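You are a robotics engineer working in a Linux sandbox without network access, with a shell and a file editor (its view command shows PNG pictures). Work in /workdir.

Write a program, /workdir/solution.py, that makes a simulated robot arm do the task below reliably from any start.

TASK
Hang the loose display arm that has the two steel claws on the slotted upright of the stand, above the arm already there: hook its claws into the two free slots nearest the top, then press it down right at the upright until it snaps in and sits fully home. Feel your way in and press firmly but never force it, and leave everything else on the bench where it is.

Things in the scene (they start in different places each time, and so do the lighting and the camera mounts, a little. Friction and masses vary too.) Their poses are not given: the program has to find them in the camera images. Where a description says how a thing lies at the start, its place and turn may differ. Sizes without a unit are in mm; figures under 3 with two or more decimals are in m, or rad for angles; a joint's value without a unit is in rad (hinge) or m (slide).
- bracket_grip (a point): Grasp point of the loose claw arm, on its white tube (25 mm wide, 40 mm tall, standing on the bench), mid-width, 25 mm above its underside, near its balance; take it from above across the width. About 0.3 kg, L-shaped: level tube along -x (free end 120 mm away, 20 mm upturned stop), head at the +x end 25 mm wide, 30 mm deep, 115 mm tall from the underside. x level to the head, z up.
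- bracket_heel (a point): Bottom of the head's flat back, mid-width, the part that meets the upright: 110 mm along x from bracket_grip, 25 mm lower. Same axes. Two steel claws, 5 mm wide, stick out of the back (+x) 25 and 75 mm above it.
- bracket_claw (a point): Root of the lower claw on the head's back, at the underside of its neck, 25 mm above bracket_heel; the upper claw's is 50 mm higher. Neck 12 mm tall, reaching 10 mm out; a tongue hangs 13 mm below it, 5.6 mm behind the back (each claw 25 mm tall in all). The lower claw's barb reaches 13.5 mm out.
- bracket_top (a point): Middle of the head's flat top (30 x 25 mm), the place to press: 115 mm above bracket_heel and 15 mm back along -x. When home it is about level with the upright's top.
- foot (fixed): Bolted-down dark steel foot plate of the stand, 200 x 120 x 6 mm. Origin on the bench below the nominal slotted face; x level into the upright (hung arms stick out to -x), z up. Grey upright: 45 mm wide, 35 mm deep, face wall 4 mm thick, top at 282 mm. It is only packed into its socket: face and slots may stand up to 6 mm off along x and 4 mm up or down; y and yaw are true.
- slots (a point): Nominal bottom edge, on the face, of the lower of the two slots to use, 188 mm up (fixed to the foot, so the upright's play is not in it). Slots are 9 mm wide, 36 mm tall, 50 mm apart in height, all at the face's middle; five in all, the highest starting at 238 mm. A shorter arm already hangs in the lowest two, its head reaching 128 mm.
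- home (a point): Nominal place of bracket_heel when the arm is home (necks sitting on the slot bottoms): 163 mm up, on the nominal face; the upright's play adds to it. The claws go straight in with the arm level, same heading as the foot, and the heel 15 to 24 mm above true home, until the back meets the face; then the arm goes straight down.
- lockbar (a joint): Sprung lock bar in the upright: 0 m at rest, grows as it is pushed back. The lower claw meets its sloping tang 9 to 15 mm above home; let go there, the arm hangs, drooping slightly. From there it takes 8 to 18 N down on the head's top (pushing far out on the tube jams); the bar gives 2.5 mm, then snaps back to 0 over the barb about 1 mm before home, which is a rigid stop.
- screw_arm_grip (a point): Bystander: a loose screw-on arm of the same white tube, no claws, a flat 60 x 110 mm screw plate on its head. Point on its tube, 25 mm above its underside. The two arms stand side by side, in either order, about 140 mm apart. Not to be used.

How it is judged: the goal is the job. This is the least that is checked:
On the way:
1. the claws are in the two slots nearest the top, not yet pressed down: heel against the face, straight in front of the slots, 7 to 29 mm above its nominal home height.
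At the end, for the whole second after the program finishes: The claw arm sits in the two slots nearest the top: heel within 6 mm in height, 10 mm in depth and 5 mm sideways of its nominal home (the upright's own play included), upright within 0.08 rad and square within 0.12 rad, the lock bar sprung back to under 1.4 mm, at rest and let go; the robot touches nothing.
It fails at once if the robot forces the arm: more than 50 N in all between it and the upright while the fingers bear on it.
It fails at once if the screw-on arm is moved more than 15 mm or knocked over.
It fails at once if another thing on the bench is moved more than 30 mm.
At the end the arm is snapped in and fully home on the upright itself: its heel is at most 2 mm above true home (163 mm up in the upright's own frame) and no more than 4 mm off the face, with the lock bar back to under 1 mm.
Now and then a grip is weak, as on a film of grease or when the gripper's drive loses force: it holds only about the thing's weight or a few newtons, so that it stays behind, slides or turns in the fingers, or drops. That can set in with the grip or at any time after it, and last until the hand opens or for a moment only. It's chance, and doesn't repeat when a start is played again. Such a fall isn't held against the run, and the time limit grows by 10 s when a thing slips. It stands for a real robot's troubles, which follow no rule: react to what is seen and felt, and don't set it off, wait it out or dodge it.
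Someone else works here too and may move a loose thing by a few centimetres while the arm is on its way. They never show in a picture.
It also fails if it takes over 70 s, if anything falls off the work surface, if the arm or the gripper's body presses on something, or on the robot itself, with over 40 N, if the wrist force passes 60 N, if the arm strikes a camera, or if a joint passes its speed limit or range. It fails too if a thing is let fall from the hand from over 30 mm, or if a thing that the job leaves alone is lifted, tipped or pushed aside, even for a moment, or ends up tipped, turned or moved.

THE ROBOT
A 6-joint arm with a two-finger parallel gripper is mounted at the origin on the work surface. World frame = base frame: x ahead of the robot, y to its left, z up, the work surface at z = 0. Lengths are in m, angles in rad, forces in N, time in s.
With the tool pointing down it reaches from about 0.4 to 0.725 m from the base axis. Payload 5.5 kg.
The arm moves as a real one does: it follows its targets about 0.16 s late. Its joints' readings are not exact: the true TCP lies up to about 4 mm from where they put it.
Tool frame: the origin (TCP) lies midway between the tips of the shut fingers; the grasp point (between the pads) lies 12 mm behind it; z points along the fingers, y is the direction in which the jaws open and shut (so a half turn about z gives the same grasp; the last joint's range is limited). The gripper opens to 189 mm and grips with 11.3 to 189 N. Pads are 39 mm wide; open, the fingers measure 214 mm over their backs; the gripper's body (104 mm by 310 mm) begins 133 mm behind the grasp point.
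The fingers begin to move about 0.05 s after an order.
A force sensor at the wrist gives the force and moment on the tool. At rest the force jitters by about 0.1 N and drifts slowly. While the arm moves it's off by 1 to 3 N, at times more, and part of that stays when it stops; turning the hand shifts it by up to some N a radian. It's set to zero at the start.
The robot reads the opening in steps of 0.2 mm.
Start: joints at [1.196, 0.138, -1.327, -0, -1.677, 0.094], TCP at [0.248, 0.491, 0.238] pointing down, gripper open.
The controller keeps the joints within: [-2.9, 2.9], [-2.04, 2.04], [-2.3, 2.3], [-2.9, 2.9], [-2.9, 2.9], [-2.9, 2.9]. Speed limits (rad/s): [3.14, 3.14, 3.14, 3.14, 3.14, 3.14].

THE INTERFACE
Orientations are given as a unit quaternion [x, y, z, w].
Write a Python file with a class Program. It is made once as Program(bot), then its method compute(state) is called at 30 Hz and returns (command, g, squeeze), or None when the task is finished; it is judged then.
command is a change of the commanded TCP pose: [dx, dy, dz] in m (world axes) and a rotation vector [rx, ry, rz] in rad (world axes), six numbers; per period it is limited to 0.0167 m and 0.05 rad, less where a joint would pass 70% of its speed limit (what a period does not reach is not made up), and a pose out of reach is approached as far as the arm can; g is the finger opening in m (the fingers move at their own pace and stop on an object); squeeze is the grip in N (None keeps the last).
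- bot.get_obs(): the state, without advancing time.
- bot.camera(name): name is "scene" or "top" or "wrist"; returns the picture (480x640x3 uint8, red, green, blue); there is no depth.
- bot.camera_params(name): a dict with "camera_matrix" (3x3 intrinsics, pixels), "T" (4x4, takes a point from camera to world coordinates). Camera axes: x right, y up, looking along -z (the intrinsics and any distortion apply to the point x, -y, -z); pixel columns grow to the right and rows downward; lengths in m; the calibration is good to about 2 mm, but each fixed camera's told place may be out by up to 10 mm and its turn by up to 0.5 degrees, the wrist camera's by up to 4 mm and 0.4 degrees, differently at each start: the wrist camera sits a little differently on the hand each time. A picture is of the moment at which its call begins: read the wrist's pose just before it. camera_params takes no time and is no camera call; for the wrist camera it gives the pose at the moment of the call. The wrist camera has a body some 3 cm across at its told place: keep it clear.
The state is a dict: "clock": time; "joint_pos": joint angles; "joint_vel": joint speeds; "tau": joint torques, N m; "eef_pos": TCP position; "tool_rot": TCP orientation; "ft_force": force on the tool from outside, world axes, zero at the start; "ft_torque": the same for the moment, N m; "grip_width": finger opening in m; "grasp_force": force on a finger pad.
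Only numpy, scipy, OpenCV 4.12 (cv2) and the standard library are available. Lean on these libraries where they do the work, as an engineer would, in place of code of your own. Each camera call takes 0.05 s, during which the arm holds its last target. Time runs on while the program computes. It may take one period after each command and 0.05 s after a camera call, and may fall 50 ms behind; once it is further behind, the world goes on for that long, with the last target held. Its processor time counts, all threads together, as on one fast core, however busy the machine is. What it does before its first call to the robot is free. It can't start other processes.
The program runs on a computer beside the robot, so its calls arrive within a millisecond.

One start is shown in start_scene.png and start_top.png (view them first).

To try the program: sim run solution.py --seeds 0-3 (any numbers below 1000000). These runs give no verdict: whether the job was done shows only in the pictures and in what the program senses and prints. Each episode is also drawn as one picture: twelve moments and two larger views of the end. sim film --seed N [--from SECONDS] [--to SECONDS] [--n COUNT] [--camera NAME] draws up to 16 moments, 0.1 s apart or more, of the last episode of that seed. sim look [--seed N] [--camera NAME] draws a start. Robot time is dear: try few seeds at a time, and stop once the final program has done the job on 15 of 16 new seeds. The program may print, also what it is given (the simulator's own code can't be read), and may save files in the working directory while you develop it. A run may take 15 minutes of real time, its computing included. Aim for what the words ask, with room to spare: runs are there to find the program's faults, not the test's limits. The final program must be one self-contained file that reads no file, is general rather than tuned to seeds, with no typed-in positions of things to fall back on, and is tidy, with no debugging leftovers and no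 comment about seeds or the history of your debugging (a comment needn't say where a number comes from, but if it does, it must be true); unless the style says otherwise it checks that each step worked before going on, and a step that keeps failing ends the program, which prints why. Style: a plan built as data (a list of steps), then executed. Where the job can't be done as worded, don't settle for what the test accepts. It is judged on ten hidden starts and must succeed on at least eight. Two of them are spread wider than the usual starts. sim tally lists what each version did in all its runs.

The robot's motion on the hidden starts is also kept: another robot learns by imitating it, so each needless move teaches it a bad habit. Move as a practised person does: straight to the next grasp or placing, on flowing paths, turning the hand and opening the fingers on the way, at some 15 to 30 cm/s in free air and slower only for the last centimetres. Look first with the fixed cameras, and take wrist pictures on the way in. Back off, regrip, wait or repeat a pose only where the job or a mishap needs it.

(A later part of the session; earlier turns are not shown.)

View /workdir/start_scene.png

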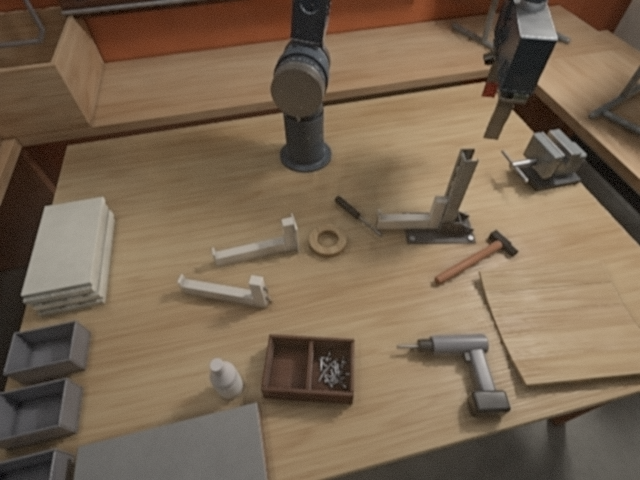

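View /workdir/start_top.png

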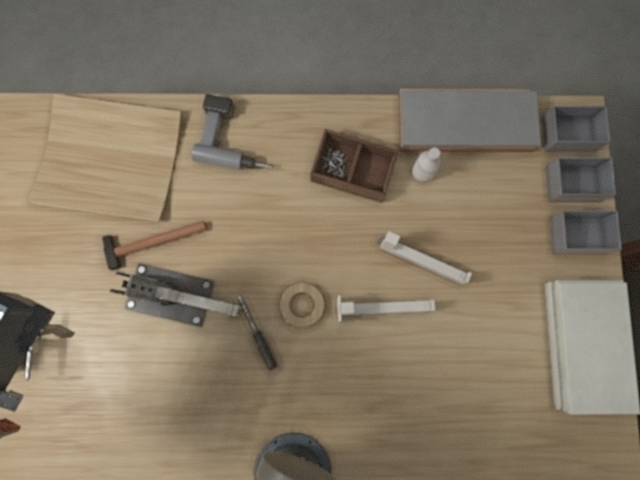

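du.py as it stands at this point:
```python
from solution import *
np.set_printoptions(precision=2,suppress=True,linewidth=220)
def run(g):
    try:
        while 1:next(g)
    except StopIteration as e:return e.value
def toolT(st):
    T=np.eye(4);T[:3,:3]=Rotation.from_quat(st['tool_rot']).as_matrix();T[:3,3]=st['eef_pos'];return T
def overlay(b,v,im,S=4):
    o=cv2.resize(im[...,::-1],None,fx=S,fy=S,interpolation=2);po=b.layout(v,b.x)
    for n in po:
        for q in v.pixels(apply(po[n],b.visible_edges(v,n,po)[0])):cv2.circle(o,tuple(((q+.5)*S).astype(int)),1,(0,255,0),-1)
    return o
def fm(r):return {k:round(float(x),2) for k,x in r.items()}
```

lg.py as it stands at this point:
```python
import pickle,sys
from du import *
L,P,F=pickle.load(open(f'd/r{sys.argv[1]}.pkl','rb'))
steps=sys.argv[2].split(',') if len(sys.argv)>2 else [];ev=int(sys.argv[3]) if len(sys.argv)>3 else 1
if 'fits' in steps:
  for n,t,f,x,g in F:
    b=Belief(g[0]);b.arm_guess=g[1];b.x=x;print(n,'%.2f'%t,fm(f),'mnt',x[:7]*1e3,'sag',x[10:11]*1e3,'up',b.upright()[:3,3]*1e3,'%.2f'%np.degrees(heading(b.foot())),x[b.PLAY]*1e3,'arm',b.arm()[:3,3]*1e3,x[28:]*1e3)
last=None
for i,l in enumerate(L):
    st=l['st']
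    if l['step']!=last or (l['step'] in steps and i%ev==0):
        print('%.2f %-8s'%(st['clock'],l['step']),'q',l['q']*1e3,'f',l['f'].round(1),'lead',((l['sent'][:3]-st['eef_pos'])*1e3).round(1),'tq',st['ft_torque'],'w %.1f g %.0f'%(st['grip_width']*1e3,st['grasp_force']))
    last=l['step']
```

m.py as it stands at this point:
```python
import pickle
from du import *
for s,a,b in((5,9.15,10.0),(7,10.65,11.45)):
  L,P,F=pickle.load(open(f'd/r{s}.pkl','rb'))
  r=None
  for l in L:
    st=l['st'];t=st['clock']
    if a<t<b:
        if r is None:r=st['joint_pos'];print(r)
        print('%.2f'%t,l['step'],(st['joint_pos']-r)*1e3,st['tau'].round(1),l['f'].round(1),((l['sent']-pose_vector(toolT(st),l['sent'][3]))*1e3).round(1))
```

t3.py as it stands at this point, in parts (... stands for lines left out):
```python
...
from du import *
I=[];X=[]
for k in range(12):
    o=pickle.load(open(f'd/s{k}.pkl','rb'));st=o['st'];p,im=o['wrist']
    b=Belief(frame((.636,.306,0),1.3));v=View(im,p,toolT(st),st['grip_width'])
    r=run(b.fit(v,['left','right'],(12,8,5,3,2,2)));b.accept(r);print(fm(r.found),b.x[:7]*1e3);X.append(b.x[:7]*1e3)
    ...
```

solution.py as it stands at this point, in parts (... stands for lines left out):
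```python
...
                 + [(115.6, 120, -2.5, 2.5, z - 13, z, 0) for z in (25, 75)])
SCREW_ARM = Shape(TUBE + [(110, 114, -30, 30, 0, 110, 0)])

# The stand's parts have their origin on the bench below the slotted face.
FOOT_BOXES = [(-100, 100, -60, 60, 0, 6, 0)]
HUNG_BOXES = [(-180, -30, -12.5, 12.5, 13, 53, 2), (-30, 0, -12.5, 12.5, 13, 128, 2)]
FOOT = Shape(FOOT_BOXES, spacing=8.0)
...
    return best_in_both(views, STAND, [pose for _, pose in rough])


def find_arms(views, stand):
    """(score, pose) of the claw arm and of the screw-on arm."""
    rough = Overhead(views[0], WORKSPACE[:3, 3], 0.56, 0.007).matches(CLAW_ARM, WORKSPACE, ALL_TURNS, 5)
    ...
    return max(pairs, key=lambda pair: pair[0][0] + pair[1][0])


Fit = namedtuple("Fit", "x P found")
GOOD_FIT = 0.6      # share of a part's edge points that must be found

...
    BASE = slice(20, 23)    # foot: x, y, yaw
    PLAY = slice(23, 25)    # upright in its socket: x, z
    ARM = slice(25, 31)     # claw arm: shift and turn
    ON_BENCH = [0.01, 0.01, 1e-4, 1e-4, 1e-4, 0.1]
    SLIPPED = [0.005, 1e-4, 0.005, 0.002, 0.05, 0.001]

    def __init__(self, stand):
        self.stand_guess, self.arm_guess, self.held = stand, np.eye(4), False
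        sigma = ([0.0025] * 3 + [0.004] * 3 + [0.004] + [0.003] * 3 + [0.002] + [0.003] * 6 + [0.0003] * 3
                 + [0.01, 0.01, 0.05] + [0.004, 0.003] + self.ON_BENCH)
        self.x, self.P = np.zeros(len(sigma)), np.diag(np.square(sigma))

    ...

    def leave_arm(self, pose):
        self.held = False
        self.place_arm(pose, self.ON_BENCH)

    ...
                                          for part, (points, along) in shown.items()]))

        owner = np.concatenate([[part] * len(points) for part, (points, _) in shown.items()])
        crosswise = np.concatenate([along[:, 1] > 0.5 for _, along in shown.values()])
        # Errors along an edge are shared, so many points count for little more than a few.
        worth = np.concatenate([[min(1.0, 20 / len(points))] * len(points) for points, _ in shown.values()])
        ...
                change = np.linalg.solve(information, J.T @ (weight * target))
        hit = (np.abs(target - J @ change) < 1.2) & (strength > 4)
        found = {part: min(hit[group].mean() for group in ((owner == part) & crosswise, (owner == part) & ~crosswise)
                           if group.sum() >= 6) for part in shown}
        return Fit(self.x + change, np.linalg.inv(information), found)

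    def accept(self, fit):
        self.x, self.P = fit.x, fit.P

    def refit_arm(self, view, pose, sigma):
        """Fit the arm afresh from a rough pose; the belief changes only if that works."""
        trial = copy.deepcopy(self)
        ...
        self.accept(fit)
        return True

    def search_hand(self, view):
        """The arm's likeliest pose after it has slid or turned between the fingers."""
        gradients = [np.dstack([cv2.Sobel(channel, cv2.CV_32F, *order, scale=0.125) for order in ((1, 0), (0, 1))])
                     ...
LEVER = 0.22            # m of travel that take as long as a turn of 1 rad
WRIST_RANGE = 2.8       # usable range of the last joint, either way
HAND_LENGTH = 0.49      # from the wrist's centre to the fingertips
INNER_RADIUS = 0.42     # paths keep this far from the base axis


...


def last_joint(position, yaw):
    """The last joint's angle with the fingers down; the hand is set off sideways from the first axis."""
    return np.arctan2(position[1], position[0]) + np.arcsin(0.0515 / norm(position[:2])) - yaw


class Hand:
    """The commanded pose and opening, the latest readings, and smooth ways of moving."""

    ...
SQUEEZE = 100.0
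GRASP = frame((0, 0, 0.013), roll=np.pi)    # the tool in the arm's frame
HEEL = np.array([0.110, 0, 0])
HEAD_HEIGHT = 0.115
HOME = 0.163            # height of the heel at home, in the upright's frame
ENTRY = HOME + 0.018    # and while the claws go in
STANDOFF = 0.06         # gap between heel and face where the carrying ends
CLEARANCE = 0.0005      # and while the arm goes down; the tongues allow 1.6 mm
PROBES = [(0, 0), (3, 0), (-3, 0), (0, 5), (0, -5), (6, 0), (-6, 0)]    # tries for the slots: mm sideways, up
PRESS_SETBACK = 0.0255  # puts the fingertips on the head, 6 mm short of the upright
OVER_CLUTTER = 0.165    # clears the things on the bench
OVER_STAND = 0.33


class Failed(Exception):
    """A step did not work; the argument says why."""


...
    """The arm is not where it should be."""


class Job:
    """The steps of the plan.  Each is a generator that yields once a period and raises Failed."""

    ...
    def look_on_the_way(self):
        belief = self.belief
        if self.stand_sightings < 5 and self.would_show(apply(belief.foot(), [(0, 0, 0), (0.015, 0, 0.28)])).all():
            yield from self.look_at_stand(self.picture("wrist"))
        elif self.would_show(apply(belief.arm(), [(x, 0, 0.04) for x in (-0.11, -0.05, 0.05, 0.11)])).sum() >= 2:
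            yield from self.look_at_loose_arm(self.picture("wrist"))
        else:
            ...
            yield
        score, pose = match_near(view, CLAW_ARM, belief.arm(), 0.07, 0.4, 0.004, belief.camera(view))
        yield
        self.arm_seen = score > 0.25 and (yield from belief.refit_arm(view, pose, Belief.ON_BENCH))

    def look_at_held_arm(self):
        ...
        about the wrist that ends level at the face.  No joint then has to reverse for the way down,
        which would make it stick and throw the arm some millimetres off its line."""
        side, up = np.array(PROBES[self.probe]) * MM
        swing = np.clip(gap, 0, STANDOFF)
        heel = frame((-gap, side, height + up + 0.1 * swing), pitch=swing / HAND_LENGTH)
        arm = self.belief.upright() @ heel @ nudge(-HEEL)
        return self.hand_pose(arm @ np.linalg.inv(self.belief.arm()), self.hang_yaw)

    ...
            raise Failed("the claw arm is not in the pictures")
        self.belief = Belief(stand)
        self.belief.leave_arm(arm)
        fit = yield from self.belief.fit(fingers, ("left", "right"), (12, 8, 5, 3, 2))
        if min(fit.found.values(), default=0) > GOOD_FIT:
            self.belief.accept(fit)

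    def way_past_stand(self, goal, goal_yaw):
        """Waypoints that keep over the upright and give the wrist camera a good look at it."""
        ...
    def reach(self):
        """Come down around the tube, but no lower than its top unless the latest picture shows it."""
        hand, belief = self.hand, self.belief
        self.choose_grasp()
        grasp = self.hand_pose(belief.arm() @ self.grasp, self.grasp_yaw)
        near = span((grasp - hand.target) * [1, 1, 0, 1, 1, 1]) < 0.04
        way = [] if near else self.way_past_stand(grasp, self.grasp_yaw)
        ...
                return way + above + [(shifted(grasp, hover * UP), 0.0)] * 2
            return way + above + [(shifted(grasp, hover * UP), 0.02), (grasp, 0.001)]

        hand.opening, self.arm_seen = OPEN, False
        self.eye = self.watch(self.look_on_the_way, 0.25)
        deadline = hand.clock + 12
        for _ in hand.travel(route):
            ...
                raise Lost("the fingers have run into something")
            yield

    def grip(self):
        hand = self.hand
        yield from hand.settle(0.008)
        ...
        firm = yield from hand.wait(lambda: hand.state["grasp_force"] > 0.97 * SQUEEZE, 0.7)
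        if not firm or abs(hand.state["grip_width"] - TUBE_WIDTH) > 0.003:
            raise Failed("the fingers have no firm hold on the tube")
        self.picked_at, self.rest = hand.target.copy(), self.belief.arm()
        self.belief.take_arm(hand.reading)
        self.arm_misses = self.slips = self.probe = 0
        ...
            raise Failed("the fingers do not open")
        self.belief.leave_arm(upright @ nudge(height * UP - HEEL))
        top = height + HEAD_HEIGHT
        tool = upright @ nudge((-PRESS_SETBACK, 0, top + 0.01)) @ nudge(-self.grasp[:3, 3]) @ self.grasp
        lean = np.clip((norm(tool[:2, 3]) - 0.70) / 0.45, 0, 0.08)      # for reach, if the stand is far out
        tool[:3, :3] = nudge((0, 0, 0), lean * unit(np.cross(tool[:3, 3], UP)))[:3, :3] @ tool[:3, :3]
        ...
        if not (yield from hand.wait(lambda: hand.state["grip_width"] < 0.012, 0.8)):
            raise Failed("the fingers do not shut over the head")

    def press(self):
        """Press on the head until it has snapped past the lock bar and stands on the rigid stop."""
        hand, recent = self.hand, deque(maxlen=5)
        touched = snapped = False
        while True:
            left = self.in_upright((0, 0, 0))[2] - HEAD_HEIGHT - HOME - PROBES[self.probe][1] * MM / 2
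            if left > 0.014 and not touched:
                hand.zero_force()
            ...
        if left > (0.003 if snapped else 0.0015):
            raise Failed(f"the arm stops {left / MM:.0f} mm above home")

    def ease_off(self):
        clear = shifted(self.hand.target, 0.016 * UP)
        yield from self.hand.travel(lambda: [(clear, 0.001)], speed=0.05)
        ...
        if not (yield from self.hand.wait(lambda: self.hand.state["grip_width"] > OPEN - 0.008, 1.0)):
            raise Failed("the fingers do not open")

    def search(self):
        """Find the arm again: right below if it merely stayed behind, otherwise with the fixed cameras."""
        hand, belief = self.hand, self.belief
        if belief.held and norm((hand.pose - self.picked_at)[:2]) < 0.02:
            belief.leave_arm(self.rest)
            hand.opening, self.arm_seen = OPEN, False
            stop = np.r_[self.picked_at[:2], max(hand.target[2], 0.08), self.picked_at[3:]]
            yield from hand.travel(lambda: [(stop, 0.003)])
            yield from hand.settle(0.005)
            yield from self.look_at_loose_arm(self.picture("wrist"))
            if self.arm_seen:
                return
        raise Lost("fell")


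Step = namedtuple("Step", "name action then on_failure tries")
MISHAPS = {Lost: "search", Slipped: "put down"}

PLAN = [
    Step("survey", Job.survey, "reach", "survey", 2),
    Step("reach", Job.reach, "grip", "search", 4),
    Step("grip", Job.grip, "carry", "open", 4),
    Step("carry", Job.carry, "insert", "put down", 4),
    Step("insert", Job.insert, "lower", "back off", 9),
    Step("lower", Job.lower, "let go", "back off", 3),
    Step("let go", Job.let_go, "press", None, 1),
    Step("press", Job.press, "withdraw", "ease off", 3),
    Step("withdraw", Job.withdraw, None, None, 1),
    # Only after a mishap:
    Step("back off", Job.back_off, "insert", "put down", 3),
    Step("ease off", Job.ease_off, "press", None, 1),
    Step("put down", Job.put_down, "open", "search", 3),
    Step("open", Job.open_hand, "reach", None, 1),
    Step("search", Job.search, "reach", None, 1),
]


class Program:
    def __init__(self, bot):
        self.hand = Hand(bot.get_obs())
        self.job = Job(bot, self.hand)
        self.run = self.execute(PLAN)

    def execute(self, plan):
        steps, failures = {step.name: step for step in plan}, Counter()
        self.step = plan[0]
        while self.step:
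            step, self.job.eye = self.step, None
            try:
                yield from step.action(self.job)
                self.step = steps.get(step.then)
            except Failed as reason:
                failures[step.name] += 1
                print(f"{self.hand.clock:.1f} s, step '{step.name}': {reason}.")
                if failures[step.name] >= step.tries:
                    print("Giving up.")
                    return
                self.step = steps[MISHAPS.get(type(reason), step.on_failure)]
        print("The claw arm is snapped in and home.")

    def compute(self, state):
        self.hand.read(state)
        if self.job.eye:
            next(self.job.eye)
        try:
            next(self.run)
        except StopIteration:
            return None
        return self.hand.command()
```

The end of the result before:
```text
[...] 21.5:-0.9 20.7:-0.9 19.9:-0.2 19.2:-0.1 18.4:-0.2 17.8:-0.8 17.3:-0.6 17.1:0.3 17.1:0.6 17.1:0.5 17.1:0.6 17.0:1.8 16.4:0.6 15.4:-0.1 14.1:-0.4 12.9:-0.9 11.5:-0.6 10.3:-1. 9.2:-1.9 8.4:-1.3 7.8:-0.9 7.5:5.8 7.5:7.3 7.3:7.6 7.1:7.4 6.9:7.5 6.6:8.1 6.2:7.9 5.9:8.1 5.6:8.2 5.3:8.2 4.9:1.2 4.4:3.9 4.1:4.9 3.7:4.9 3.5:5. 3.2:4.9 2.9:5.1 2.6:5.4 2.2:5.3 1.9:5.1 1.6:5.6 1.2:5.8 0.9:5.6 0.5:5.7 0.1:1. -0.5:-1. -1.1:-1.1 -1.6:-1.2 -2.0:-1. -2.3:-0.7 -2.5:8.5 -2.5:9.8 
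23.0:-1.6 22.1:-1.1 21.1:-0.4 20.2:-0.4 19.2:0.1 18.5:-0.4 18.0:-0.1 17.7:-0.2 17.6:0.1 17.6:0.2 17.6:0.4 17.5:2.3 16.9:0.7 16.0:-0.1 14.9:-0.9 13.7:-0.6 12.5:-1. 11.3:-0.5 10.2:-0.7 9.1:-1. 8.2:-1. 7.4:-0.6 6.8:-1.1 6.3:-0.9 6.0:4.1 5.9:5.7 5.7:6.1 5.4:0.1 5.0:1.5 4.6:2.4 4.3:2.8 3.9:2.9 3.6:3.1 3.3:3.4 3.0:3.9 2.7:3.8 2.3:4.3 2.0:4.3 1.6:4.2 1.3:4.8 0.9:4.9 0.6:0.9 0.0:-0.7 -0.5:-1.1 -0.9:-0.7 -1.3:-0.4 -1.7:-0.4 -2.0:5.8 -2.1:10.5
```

```bash
cd /workdir; cat > t3.py <<'E'
import pickle
from du import *
I=[];X=[]
for k in range(12):
  for src in ('s','r'):
    try:o=pickle.load(open(f'd/{src}{k}.pkl','rb'))
    except Exception:continue
    if src=='s':st=o['st'];p,im=o['wrist']
    else:_,st,p,im=o[1][0]
    b=Belief(frame((.636,.306,0),1.3));v=View(im,p,toolT(st),st['grip_width'])
    r=run(b.fit(v,['left','right'],(12,8,5,3,2)));b.accept(r);print(k,src,fm(r.found),b.x[:7]*1e3,o[2][-1][3][:7]*1e3 if src=='r' else '')
    if k in(0,5):
      S=7;o=overlay(b,v,im,S)
      I.append(np.hstack([o[225*S:330*S,125*S:195*S],o[225*S:330*S,445*S:515*S]]))
cv2.imwrite('d/b.png',np.vstack([np.hstack(I[:2]),np.hstack(I[2:4])]))
E
python3 t3.py; python3 lg.py 5 fits | cut -c1-170 | head -8
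```

View /workdir/d/b.png

```text
0 s {'left': 1.0, 'right': 1.0} [-0.8   0.75 -0.78  0.47  0.36 -3.52  0.49] 
0 r {'left': 1.0, 'right': 1.0} [-0.8   0.75 -0.77  0.49  0.38 -3.5   0.49] [-2.52 -0.46 -0.22  5.26 -5.37 -3.1   2.17]
1 s {'left': 1.0, 'right': 1.0} [ 1.94  0.25 -0.4   0.37 -1.54 -0.98  0.3 ] 
1 r {'left': 1.0, 'right': 1.0} [ 1.95  0.25 -0.4   0.39 -1.53 -0.98  0.3 ] [ 2.22  0.98 -0.47  1.23 -0.4  -0.25 -0.78]
2 s {'left': 1.0, 'right': 1.0} [-1.2   0.92  0.88  0.62  1.17  4.99 -0.55] 
2 r {'left': 1.0, 'right': 1.0} [-1.2   0.92  0.88  0.59  1.15  4.75 -0.57] [-1.22 -0.3   1.15  5.43  1.15  4.95 -0.14]
3 s {'left': 1.0, 'right': 1.0} [-0.17 -1.12 -1.78 -0.35  0.2   0.47  1.22] 
3 r {'left': 1.0, 'right': 1.0} [-0.18 -1.11 -1.76 -0.36  0.17  0.37  1.2 ] [-1.42 -0.51 -1.64  1.16 -4.05  0.28  0.43]
4 s {'left': 1.0, 'right': 1.0} [-0.34 -2.56  2.07 -1.8   0.05 -3.96 -1.35] 
4 r {'left': 1.0, 'right': 1.0} [-0.34 -2.51  2.07 -1.76  0.04 -4.31 -1.35] [-0.42 -2.1   1.94  0.62 -0.22 -4.13 -2.93]
5 s {'left': 1.0, 'right': 0.44} [-1.29 -3.2   0.6  -2.16  0.35 -6.45 -0.4 ] 
5 r {'left': 1.0, 'right': 0.22} [-1.29 -3.28  0.58 -2.23  0.38 -6.1  -0.4 ] [-2.1  -3.76  0.95 -0.82 -2.07  4.59 -0.22]
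6 s {'left': 1.0, 'right': 1.0} [-1.16 -0.42 -2.57 -0.06  0.97 -0.52  1.69] 
6 r {'left': 1.0, 'right': 1.0} [-1.16 -0.42 -2.57 -0.08  0.97 -0.59  1.68] [-1.51 -0.87 -3.12  1.71  0.19 -0.14 -0.65]
7 s {'left': 1.0, 'right': 1.0} [ 0.34 -0.8  -1.17 -0.32 -0.27 -2.67  0.79] 
7 r {'left': 1.0, 'right': 1.0} [ 0.33 -0.83 -1.19 -0.28 -0.34 -2.76  0.81] [ 0.89 -0.76 -1.27  3.41  1.8  -2.41 -0.75]
8 s {'left': 1.0, 'right': 1.0} [ 0.36 -0.24 -0.75  0.05 -0.07  4.84  0.52] 
8 r {'left': 1.0, 'right': 1.0} [ 0.36 -0.23 -0.76  0.04 -0.07  4.77  0.52] [ 1.33  0.72 -0.5   0.27  3.52  5.31  0.73]
9 s {'left': 1.0, 'right': 1.0} [-1.88 -1.54 -1.17 -1.19  1.47  1.46  0.71] 
10 s {'left': 1.0, 'right': 1.0} [ 2.05  0.12  1.84 -0.04 -1.5  -1.26 -1.2 ] 
10 r {'left': 1.0, 'right': 1.0} [ 2.05  0.11  1.83 -0.04 -1.5  -1.32 -1.19] [ 1.25  0.71  1.58  1.65 -4.08 -0.8  -3.31]
11 s {'left': 1.0, 'right': 1.0} [-1.96  1.02  1.46  0.63  1.75  2.41 -0.94] 
2 0.64 {'left': 1.0, 'right': 0.22} mnt [-1.29 -3.28  0.58 -2.23  0.38 -6.1  -0.4 ] sag [-0.] up [441. 251.   0.] 81.00 [0. 0.] arm [ 485. -207.    0.] [0. 0. 0.]
3 1.43 {'foot': 0.98, 'upright': 0.58} mnt [-0.11  0.29  1.31  1.47  0.21  0.76 -1.24] sag [0.78] up [444.84 256.3   -1.78] 80.05 [ 5.18 -1.78] arm [ 485. -207.    0.] [0
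4 1.68 {'foot': 1.0, 'upright': 0.68} mnt [-0.08 -0.11  1.26  1.22  0.49  0.3  -1.35] sag [0.8] up [444.62 256.14  -1.45] 79.81 [ 5.25 -1.45] arm [ 485. -207.    0.] [0. 
5 1.89 {'foot': 0.97, 'upright': 0.78} mnt [ 0.17 -0.2   1.21  0.69 -0.15  1.39 -1.43] sag [0.79] up [445.36 256.18  -1.32] 79.94 [ 5.42 -1.32] arm [ 485. -207.    0.] [0
6 2.14 {'foot': 1.0, 'upright': 0.78} mnt [ 0.4  -0.19  1.03  0.53 -0.82  2.17 -1.42] sag [0.69] up [445.97 256.17  -1.48] 80.02 [ 5.44 -1.48] arm [ 485. -207.    0.] [0.
7 2.39 {'foot': 1.0, 'upright': 0.88} mnt [ 0.52 -0.4   0.83  0.85 -1.37  2.89 -1.32] sag [0.59] up [446.51 255.88  -1.94] 80.08 [ 5.29 -1.94] arm [ 485. -207.    0.] [0.
8 2.64 {'foot': 0.88, 'upright': 0.9} mnt [ 0.59 -0.47  0.95  0.97 -1.56  3.15 -1.09] sag [0.67] up [446.73 255.82  -2.12] 80.12 [ 5.28 -2.12] arm [ 485. -207.    0.] [0.
9 2.92 {'arm': 0.71} mnt [ 0.79 -0.41  1.11  1.02 -1.62  3.2  -0.81] sag [0.77] up [446.94 255.75  -2.01] 80.12 [ 5.28 -2.01] arm [ 488.97 -209.07   -0.  ] [ -0.     0.
```

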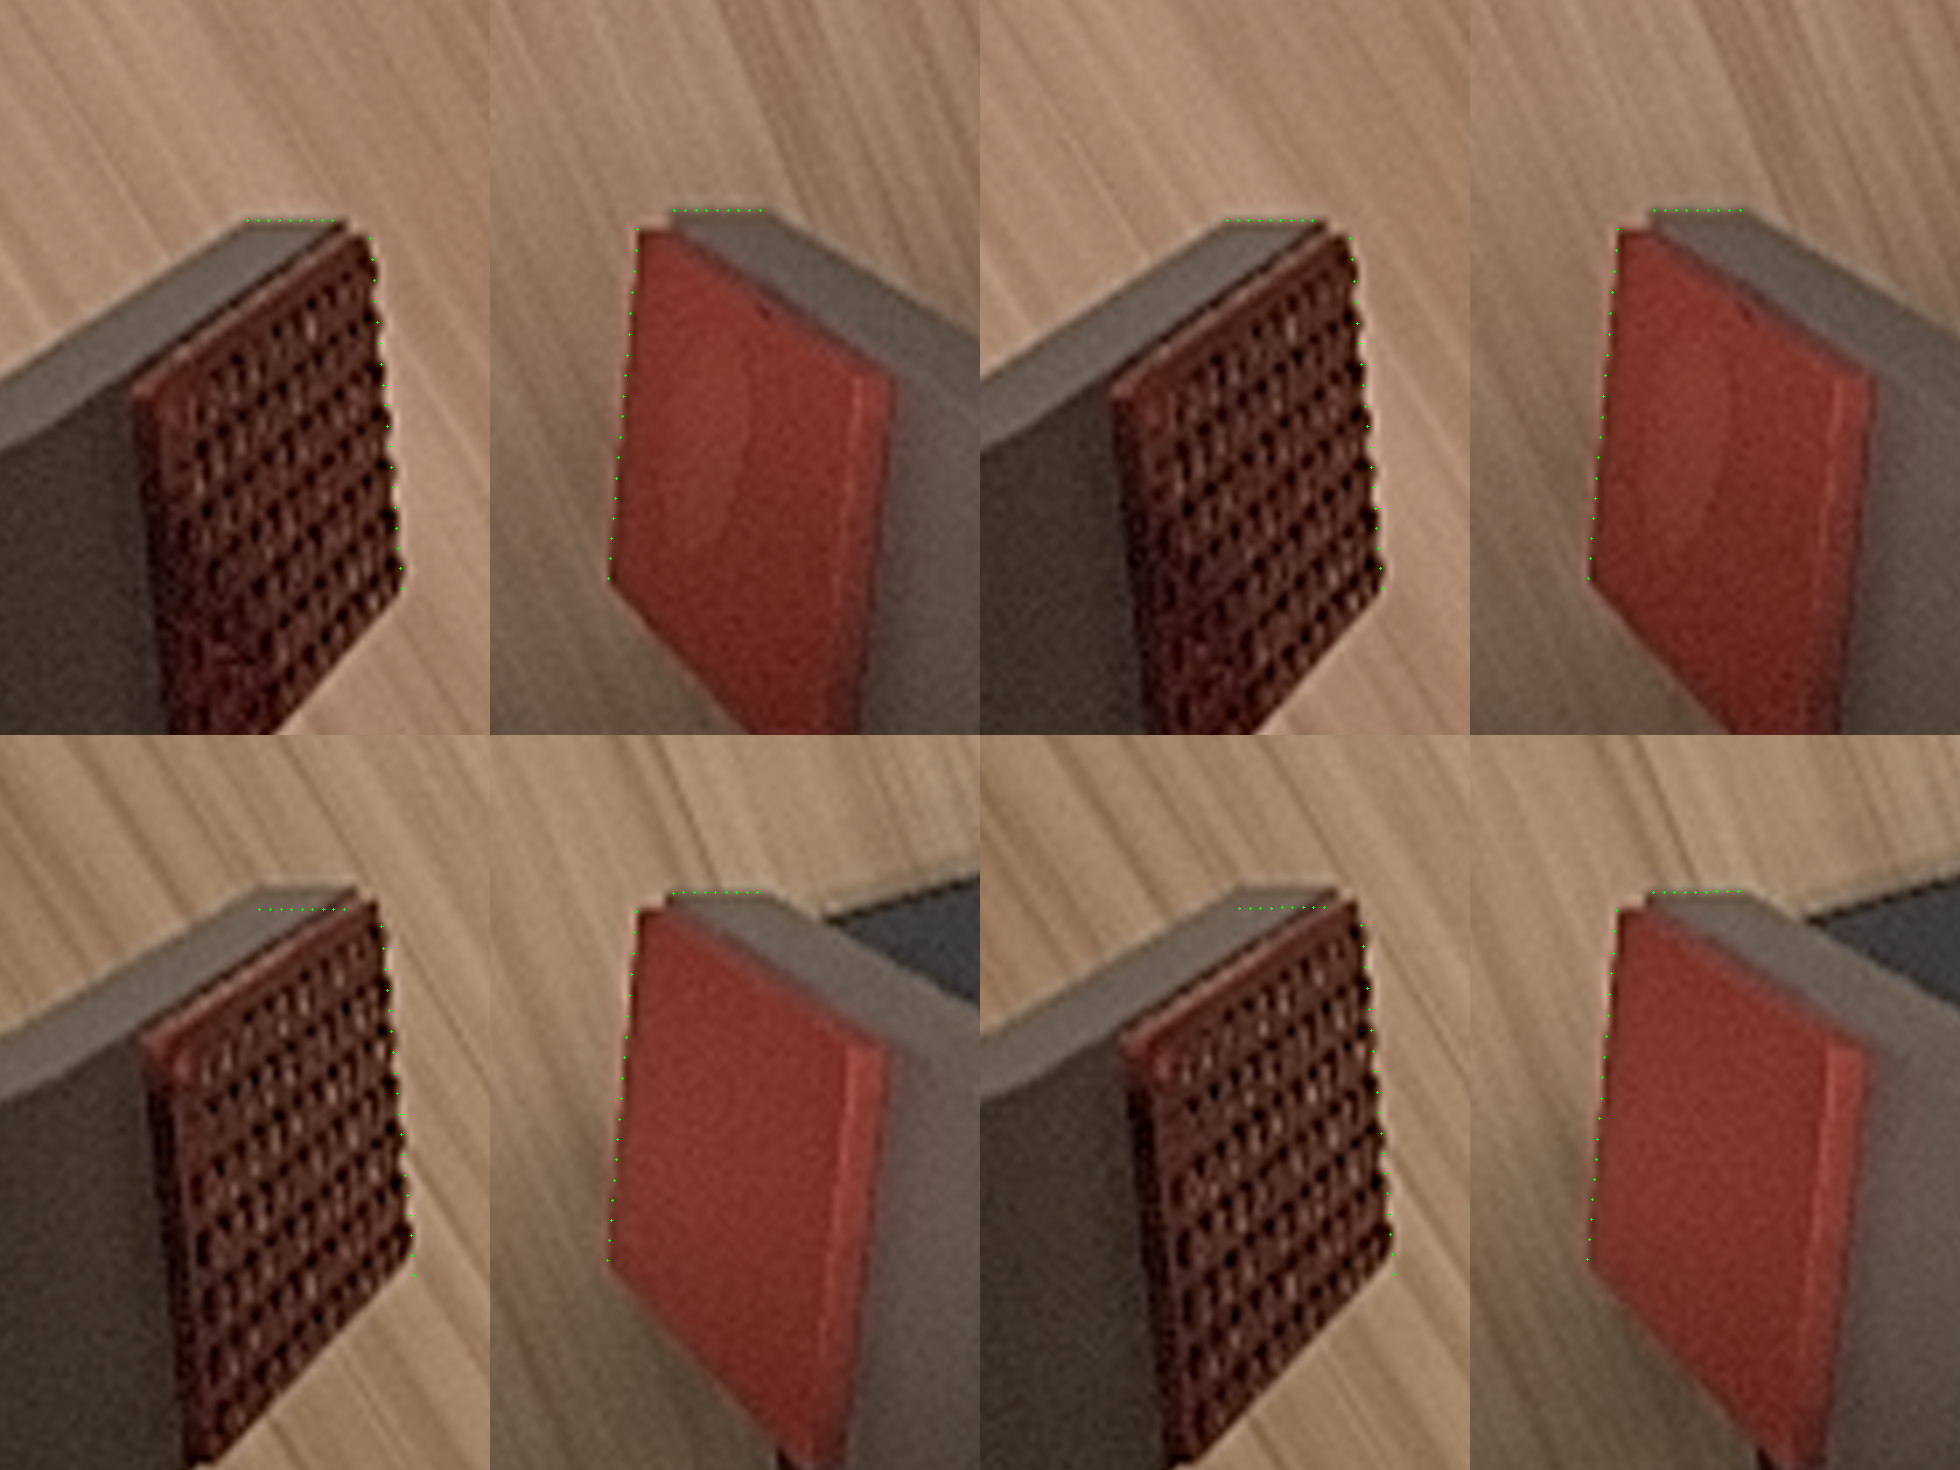

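```bash
cd /workdir; python3 - <<'E'
s=open('vis.py').read()
def rep(a,b,n=1):
    global s
    assert a in s,a
    s=s.replace(a,b)
rep("crosswise = np.concatenate([along[:, 1] > 0.5 for","crosswise = np.concatenate([along[:, 0] < 0.5 for")
rep("""                           if group.sum() >= 6) for part in shown}
        return Fit(self.x + change, np.linalg.inv(information), found)
""","""                           if group.sum() >= 6) for part in shown}
        weight *= [found[part] > GOOD_FIT for part in owner]
        P = np.linalg.inv(prior + J.T @ (weight[:, None] * J))
        return Fit(self.x + P @ J.T @ (weight * target), P, found)
""")
a=s.index("    def refit_arm(");b=s.index("    def search_hand")
s=s[:a]+'''    def lock_on(self, view, parts, index, starts):
        """Fit from several starting values of one parameter, lest parallel edges be mistaken for
        each other.  Accepts the best fit if it is good, and returns whether it was."""
        best_share, best = GOOD_FIT, None
        for start in starts:
            trial = copy.deepcopy(self)
            trial.x[index] += start
            fit = yield from trial.fit(view, parts, (9, 6, 3, 2, 2))
            share = min(fit.found.get(part, 0) for part in parts)
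            if share > best_share:
                best_share, best = share, fit
            if share > 0.85:
                break
            yield
        if best:
            self.accept(best)
        return best is not None

    def refit_arm(self, view, pose, sigma):
        """Fit the arm afresh from a rough pose; the belief changes only if that works."""
        trial = copy.deepcopy(self)
        trial.place_arm(pose, sigma)
        found = yield from trial.lock_on(view, ("arm",), self.ARM.start, (0, -0.005, 0.005))
        if found:
            self.arm_guess, self.x, self.P = pose, trial.x, trial.P
        return found

'''+s[b:]
rep('''def find_arms(views, stand):''','''def find_fallen_arm(views, stand, screw_arm):
    """(score, pose) of the claw arm, whether it stands or lies on a side."""
    overhead, results = Overhead(views[0], WORKSPACE[:3, 3], 0.56, 0.007), []
    others = np.array([apply(stand, (-0.1, 0, 0)), screw_arm[:3, 3]])
    for rest in RESTS:
        rough = [pose for _, pose in overhead.matches(CLAW_ARM, WORKSPACE @ rest, ALL_TURNS, 5)
                 if norm(others[:, :2] - pose[:2, 3], axis=1).min() > 0.045][:2]
        if rough:
            results.append(best_in_both(views, CLAW_ARM, rough + [pose @ frame(yaw=np.pi) for pose in rough]))
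    return max(results, key=lambda result: result[0], default=(0, None))


def find_arms(views, stand):''')
rep("\n# The stand's parts","""RESTS = [np.eye(4), frame((0, 0, 0.0125), roll=np.pi / 2), frame((0, 0, 0.0125), roll=-np.pi / 2)]

# The stand's parts""")
rep('''    ON_BENCH = [0.01, 0.01, 1e-4, 1e-4, 1e-4, 0.1]
''','''    STANDING = [0.01, 0.01, 1e-4, 1e-4, 1e-4, 0.1]      # how far off a rough pose of the arm may be
    LYING = [0.01, 0.003, 0.01, 0.03, 0.1, 0.02]
''')
s=s.replace("self.ON_BENCH","self.STANDING")
rep("Fit = namedtuple",'''class Clutter:
    """A cautious map of how high things stand on the bench, from the top view."""

    def __init__(self, view, stand, arm):
        self.view, self.stand = view, stand
        contrast = np.abs(view.light - cv2.medianBlur(view.light.astype(np.uint8), 31))
        things = ((view.grey > 0.5) | (contrast > 0.2 * view.light)).astype(np.float32)
        self.heights = things * np.where((view.grey > 0.5) & (view.light > 0.8 * np.median(view.light)), 0.135, 0.06)
        for box in self.pixels(apply(arm, CLAW_ARM.corners)):
            outline = cv2.convexHull(box.astype(np.int32))
            cv2.fillConvexPoly(self.heights, outline, 0)
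            cv2.polylines(self.heights, [outline], True, 0, 9)
        self.heights = cv2.dilate(cv2.morphologyEx(self.heights, cv2.MORPH_OPEN, np.ones((2, 2))), np.ones((11, 11)))

    def pixels(self, points):
        return self.view.pixels(apply(np.linalg.inv(self.view.T), points))

    def clear(self, points):
        pixels = self.pixels(points * [1, 1, 0] + 0.04 * UP).astype(np.float32)
        heights = cv2.remap(self.heights, pixels[None], None, cv2.INTER_NEAREST)[0]
        heights[norm((points - apply(self.stand, (0.017, 0, 0)))[:, :2], axis=1) < 0.06] = 0.3
        return (points[:, 2] > heights).all()


Fit = namedtuple''')
open('vis.py','w').write(s)

s=open('act.py').read()
rep('''class Hand:''','''def joint_angles(tool):
    """Approximate joint angles for a tool pose, or None if it is near a limit or a singularity."""
    upper_arm, forearm, shoulder = 0.37, 0.5, 0.314
    wrist = apply(tool, (0, 0, -HAND_LENGTH))
    out, up = np.sqrt(max(wrist[:2] @ wrist[:2] - SIDE_OFFSET ** 2, 0)), wrist[2] - shoulder
    elbow = np.arccos(np.clip((out ** 2 + up ** 2 - upper_arm ** 2 - forearm ** 2) / (2 * upper_arm * forearm), -1, 1))
    base = np.arctan2(wrist[1], wrist[0]) + np.arctan2(SIDE_OFFSET, out)
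    lean = np.arctan2(out, up) - np.arctan2(forearm * np.sin(elbow), upper_arm + forearm * np.cos(elbow))
    twist, bend, spin = Rotation.from_matrix((frame(yaw=-base) @ tool)[:3, :3].T
                                             @ frame(pitch=lean + elbow)[:3, :3]).inv().as_euler("ZYZ")
    if 0.3 < elbow < 2.2 and 0.4 < bend < 2.4 and abs(twist) < 1.5 and abs(wrap(spin - np.pi)) < WRIST_RANGE - 0.15:
        return np.array([base, lean, -elbow, twist, -bend, wrap(spin - np.pi)])
    return None


class Hand:''')
rep("np.arcsin(0.0515 /","np.arcsin(SIDE_OFFSET /")
rep("; the hand is set off sideways from the first axis.",".")
rep("INNER_RADIUS = 0.42 ","SIDE_OFFSET = 0.0515    # of the hand from the plane of the first axis\nINNER_RADIUS = 0.42 ")
rep('''        swing = np.clip(gap, 0, STANDOFF)
        heel = frame((-gap, side, height + up + 0.1 * swing), pitch=swing / HAND_LENGTH)
''','''        rise = np.interp(gap, (0, 0.015, 0.03, STANDOFF, 0.12), (0, 0.0015, 0.006, 0.026, 0.05))
        heel = frame((-gap, side, height + up + rise), pitch=np.clip(gap, 0, STANDOFF) / HAND_LENGTH)
''')
rep('''        fit = yield from self.belief.fit(fingers, ("left", "right"), (12, 8, 5, 3, 2))
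        if min(fit.found.values(), default=0) > GOOD_FIT:
            self.belief.accept(fit)
''','''        self.eye_start = self.belief.lock_on(fingers, ("left", "right"), Belief.MOUNT.start + 1, (0, -0.003, 0.003))
        yield from self.eye_start
'''.replace('self.eye_start = self','yield from self').replace('        yield from self.eye_start\n',''))
rep("self.arm_seen = score > 0.25 and (yield from belief.refit_arm(view, pose, Belief.ON_BENCH))",
"sigma = Belief.STANDING if stands(pose) else Belief.LYING\n        self.arm_seen = score > 0.25 and (yield from belief.refit_arm(view, pose, sigma))")
rep("class Job:",'''def stands(arm):
    return arm[2, 2] > 0.7


def head_grasp(arm, tilt, half_turns):
    """The tool in the frame of a lying arm: across the head's depth, leaning out over its top."""
    side = np.sign(arm[2, 1])
    z = -np.array([0, side * np.cos(tilt), np.sin(tilt)])
    y = np.array([(-1) ** half_turns, 0, 0])
    grasp = nudge((0.095, side * (0.02 * np.sin(tilt) - 0.008), 0.11))
    grasp[:3, :3] = np.column_stack([np.cross(y, z), y, z])
    return grasp


class Job:''')
rep("OVER_STAND = 0.33\n","""OVER_STAND = 0.33
# Points that stand for the gripper's body and the camera, and for the ground that the arm stands on.
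BODY = np.array([*product((-52, 0, 52), range(-155, 156, 31), (-145, -200)), (99, 0, -231), (84, 0, -260)]) * MM
FOOTPRINT = np.array([*product(range(-130, 131, 20), (-25, 0, 25), [10])]) * MM
""")
rep('''        self.choose_grasp()
        grasp =''','''        if stands(belief.arm()):
            self.choose_grasp()
        grasp =''')
rep('''        hand.opening, self.arm_seen = OPEN, False
        self.eye = self.watch(self.look_on_the_way''','''        hand.opening, self.arm_seen = OPEN if stands(belief.arm()) else OPEN + 0.015, False
        self.eye = self.watch(self.look_on_the_way''')
rep('''    def press(self):
        """Press on the head until it has snapped past the lock bar and stands on the rigid stop."""
        hand, recent = self.hand, deque(maxlen=5)
        touched = snapped = False
''','''    def press(self):
        """Press on the head until it has snapped past the lock bar and stands on the rigid stop."""
        hand, touched = self.hand, False
''')
a=s.index("            left = self.in_upright((0, 0, 0))");b=s.index("    def ease_off")
s=s[:a]+'''            left = self.in_upright(FINGERTIP)[2] - HEAD_HEIGHT - HOME - PROBES[self.probe][1] * MM / 2
            if left > 0.016 and not touched:
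                hand.zero_force()
            force = hand.force[2]
            touched |= force > 3
            if force > (11 if left < 0.0012 else 21):
                break
            if left < -0.007:
                raise Lost("the arm is not on the upright")
            hand.creep(-UP * (0.025 if left > 0.016 else 0.011 if force < 8 else 0.006))
            yield
        hand.hold()
        if left > 0.0035:
            raise Failed(f"the arm stops {left / MM:.0f} mm above home")

'''+s[b:]
rep("OVER_CLUTTER = 0.165","FINGERTIP = (0, 0, -0.0023)     # where the shut fingers touch, in the tool frame\nOVER_CLUTTER = 0.165")
rep("(-PRESS_SETBACK, 0, top + 0.01)","(-PRESS_SETBACK, 0, top + 0.008)")
a=s.index("    def search(self):");b=s.index("Step = namedtuple")
s=s[:a]+'''    def search(self):
        """Find the arm again: right below if it merely stayed behind, otherwise with the fixed cameras."""
        hand, belief = self.hand, self.belief
        hand.opening, self.arm_seen = max(hand.opening, OPEN), False
        if belief.held and norm((hand.pose - self.picked_at)[:2]) < 0.02:
            belief.leave_arm(self.rest)
            stop = np.r_[self.picked_at[:2], max(hand.target[2], 0.08), self.picked_at[3:]]
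            yield from hand.travel(lambda: [(stop, 0.003)])
            yield from hand.settle(0.005)
            yield from self.look_at_loose_arm(self.picture("wrist"))
            if self.arm_seen:
                return
        risen = np.r_[limited(hand.target[:2], 0.69), OVER_STAND, hand.target[3], 0, 0]
        aside = np.r_[self.lookout[:2], OVER_STAND, self.lookout[3:]]
        yield from hand.travel(lambda: [(hand.target * [1, 1, 0, 1, 1, 1] + [0, 0, 0.2, 0, 0, 0], max(0.03, hand.target[2] - 0.17)),
                                        (risen, 0.03), (aside, 0.02)])
        yield from hand.settle(0.03)
        views = [self.picture("top"), self.picture("scene")]
        score, arm = find_fallen_arm(views, belief.foot(), self.screw_arm)
        if score < 0.7:
            raise Failed("the claw arm is not on the bench")
        belief.leave_arm(arm)
        if not stands(arm):
            self.plan_righting(Clutter(views[0], belief.foot(), arm))
            return "reach for head"

    def plan_righting(self, clutter):
        """Choose a grasp on the lying arm's head, and a free place to stand it, that the robot can do."""
        arm = self.belief.arm()
        spots = [frame((r * np.cos(a), r * np.sin(a), 0), yaw) for r, a, yaw in
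                 product(np.arange(0.46, 0.67, 0.04), np.arange(-0.9, 0.3, 0.1), ALL_TURNS[::3])]
        spots.sort(key=lambda spot: norm((spot - arm)[:3, 3]) + 0.15 * abs(wrap(heading(spot) - heading(arm))))
        spots = [spot for spot in spots if clutter.clear(apply(spot, FOOTPRINT))]
        for tilt in (0.6, 0.4, 0.2):
            grasps = [head_grasp(arm, tilt, half_turns) for half_turns in (0, 1)]
            grasps = [grasp for grasp in grasps if clutter.clear(apply(arm @ grasp, BODY))]
            for spot, grasp in product(spots, grasps):
                pick, place = joint_angles(arm @ grasp), joint_angles(spot @ grasp)
                if pick is not None and place is not None and clutter.clear(apply(spot @ grasp, BODY)):
                    self.grasp, self.spot = grasp, spot
                    self.grasp_yaw, self.spot_yaw = pick[0] - pick[5], place[0] - place[5]
                    return
        raise Failed("the claw arm lies where the hand cannot stand it up")

    def stand_up(self):
        """Take the lying arm by its head, roll it upright in the air and set it down."""
        hand = self.hand
        yield from self.close_on(HEAD_DEPTH, 150.0)
        held = np.linalg.solve(self.belief.arm(), self.belief.tool(hand.reading))
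        held[0, 3] = self.grasp[0, 3]
        down = self.hand_pose(self.spot @ held, self.spot_yaw)
        lifted, above = shifted(hand.target, 0.2 * UP), shifted(down, 0.15 * UP)
        for _ in hand.travel(lambda: [(lifted, 0.04), (above, 0.03), (shifted(down, 0.012 * UP), 0.002)], 0.2):
            if hand.state["grip_width"] < HEAD_DEPTH - 0.01:
                raise Lost("the arm has left the fingers")
            yield
        yield from hand.settle(0.003)
        hand.zero_force()
        while hand.force[2] < 4 and hand.pose[2] > down[2] - 0.012:
            hand.creep(-0.015 * UP)
            yield
        hand.hold()
        yield from self.open_hand()
        self.belief.leave_arm(self.spot)
        clear = shifted(hand.target, 0.1 * UP)
        yield from hand.travel(lambda: [(clear, 0.03)], end_speed=0.15)


'''+s[b:]
a=s.index("    def grip(self):");b=s.index("        self.picked_at, self.rest =")
s=s[:a]+'''    def close_on(self, width, squeeze):
        hand = self.hand
        yield from hand.settle(0.008)
        hand.opening, hand.squeeze = 0.0, squeeze
        firm = yield from hand.wait(lambda: hand.state["grasp_force"] > 0.97 * squeeze, 0.7)
        if not firm or abs(hand.state["grip_width"] - width) > 0.003:
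            raise Failed("the fingers have no firm hold")

    def grip(self):
        hand = self.hand
        yield from self.close_on(TUBE_WIDTH, SQUEEZE)
'''+s[b:]
rep("HEAD_HEIGHT = 0.115\n","HEAD_HEIGHT, HEAD_DEPTH = 0.115, 0.03\n")
rep('''    Step("search", Job.search, "reach", None, 1),
''','''    Step("search", Job.search, "reach", "search", 2),
    Step("reach for head", Job.reach, "stand up", "search", 2),
    Step("stand up", Job.stand_up, "reach", "search", 3),
''')
rep('''                yield from step.action(self.job)
                self.step = steps.get(step.then)''','''                detour = yield from step.action(self.job)
                self.step = steps.get(detour or step.then)''')
rep('''        yield from hand.travel(lambda: [(hand.target * [1, 1, 0, 1, 1, 1] + [0, 0, 0.2, 0, 0, 0], max(0.03, hand.target[2] - 0.17)),
                                        (risen, 0.03), (aside, 0.02)])''','''        lifted = shifted(hand.target, max(0.0, 0.2 - hand.target[2]) * UP)
        yield from hand.travel(lambda: [(lifted, 0.03), (risen, 0.03), (aside, 0.02)])''')
rep('''Rotation.from_matrix((frame(yaw=-base) @ tool)[:3, :3].T
                                             @ frame(pitch=lean + elbow)[:3, :3]).inv().as_euler("ZYZ")''','''Rotation.from_matrix(frame(yaw=base, pitch=lean + elbow)[:3, :3].T @ tool[:3, :3]).as_euler("ZYZ")''')
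open('act.py','w').write(s)
E
cat vis.py act.py > solution.py; cat > m.py <<'E'
import pickle,time
from du import *
L,P,F=pickle.load(open('d/r0.pkl','rb'))
for l in L[::70]:print(l['st']['joint_pos'],joint_angles(toolT(l['st'])))
I=[]
for k in (0,6,8,9):
    o=pickle.load(open(f'd/s{k}.pkl','rb'));V=[View(o[n][1],o[n][0]) for n in('top','scene')]
    s,st=find_stand(V);c,w=find_arms(V,st);t=time.time();f=find_fallen_arm(V,st,w[1]);print(c[0],f[0],f[1][:3,3],c[1][:3,3],f[1][2,2],time.time()-t)
    C=Clutter(V[0],st,c[1]);im=o['top'][1][...,::-1].copy();im[C.heights>.01,0]=200;im[C.heights>.1,1]=0;I.append(im)
cv2.imwrite('d/a.png',np.vstack([np.hstack(I[:2]),np.hstack(I[2:])]))
o=pickle.load(open('d/s5.pkl','rb'));st=o['st'];p,im=o['wrist'];b=Belief(np.eye(4));print(run(b.lock_on(View(im,p,toolT(st),st['grip_width']),('left','right'),1,(0,-.003,.003))),b.x[:7]*1e3)
E
python3 m.py
```

View /workdir/d/a.png

```text
[ 1.2   0.14 -1.33  0.   -1.68  0.09] [ 1.2   0.14 -1.34  0.   -1.67  0.09]
[-0.02 -0.09 -1.53  0.   -1.71 -0.79] [-0.02 -0.09 -1.54  0.   -1.7  -0.79]
[-0.54  0.54 -1.26  0.   -1.36 -1.1 ] [-0.54  0.55 -1.26  0.   -1.35 -1.1 ]
[ 0.23 -0.09 -1.63 -0.11 -1.66  2.01] [ 0.24 -0.09 -1.63 -0.11 -1.66  2.02]
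[ 0.32 -0.05 -1.6  -0.   -1.58  2.19] [ 0.32 -0.05 -1.62 -0.   -1.58  2.19]
[ 0.45  0.11 -1.26  0.   -1.77  2.32] [ 0.45  0.1  -1.28  0.   -1.76  2.32]
1.6719646453857422 1.6719646453857422 [ 0.56 -0.39  0.  ] [ 0.56 -0.39  0.  ] 1.0 0.7703578472137451
1.364652395248413 1.364652395248413 [ 0.54 -0.3   0.  ] [ 0.54 -0.3   0.  ] 0.9999999999999999 0.7491118907928467
1.2123169600963593 1.2123169600963593 [ 0.56 -0.33  0.  ] [ 0.56 -0.33  0.  ] 1.0 0.6087524890899658
1.5267419219017029 1.5267419219017029 [ 0.56 -0.26  0.  ] [ 0.56 -0.26  0.  ] 1.0 0.4339442253112793
True [-1.2  -4.61  0.35 -1.01  0.98  3.51 -0.22]
```

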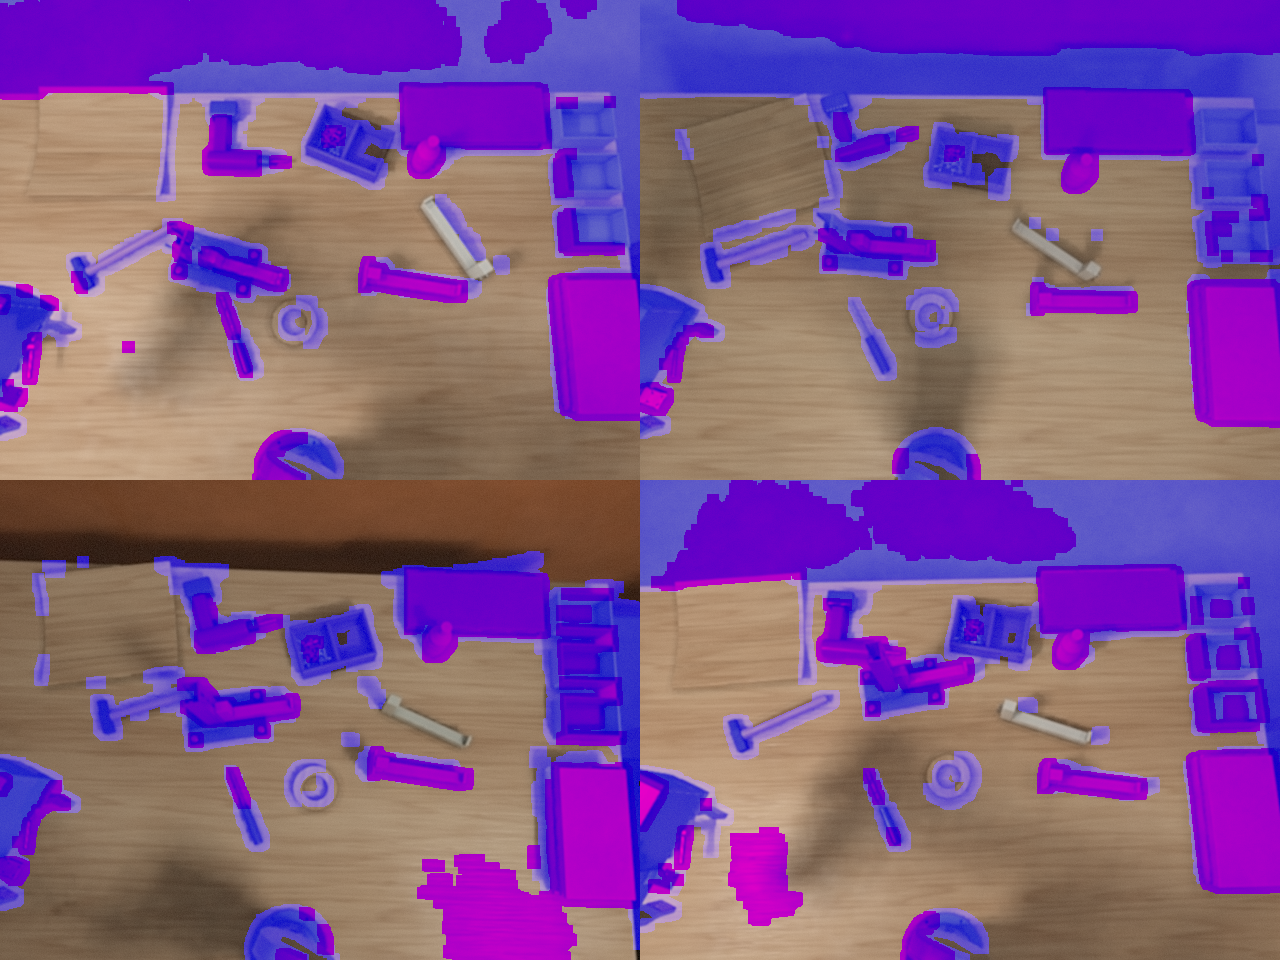

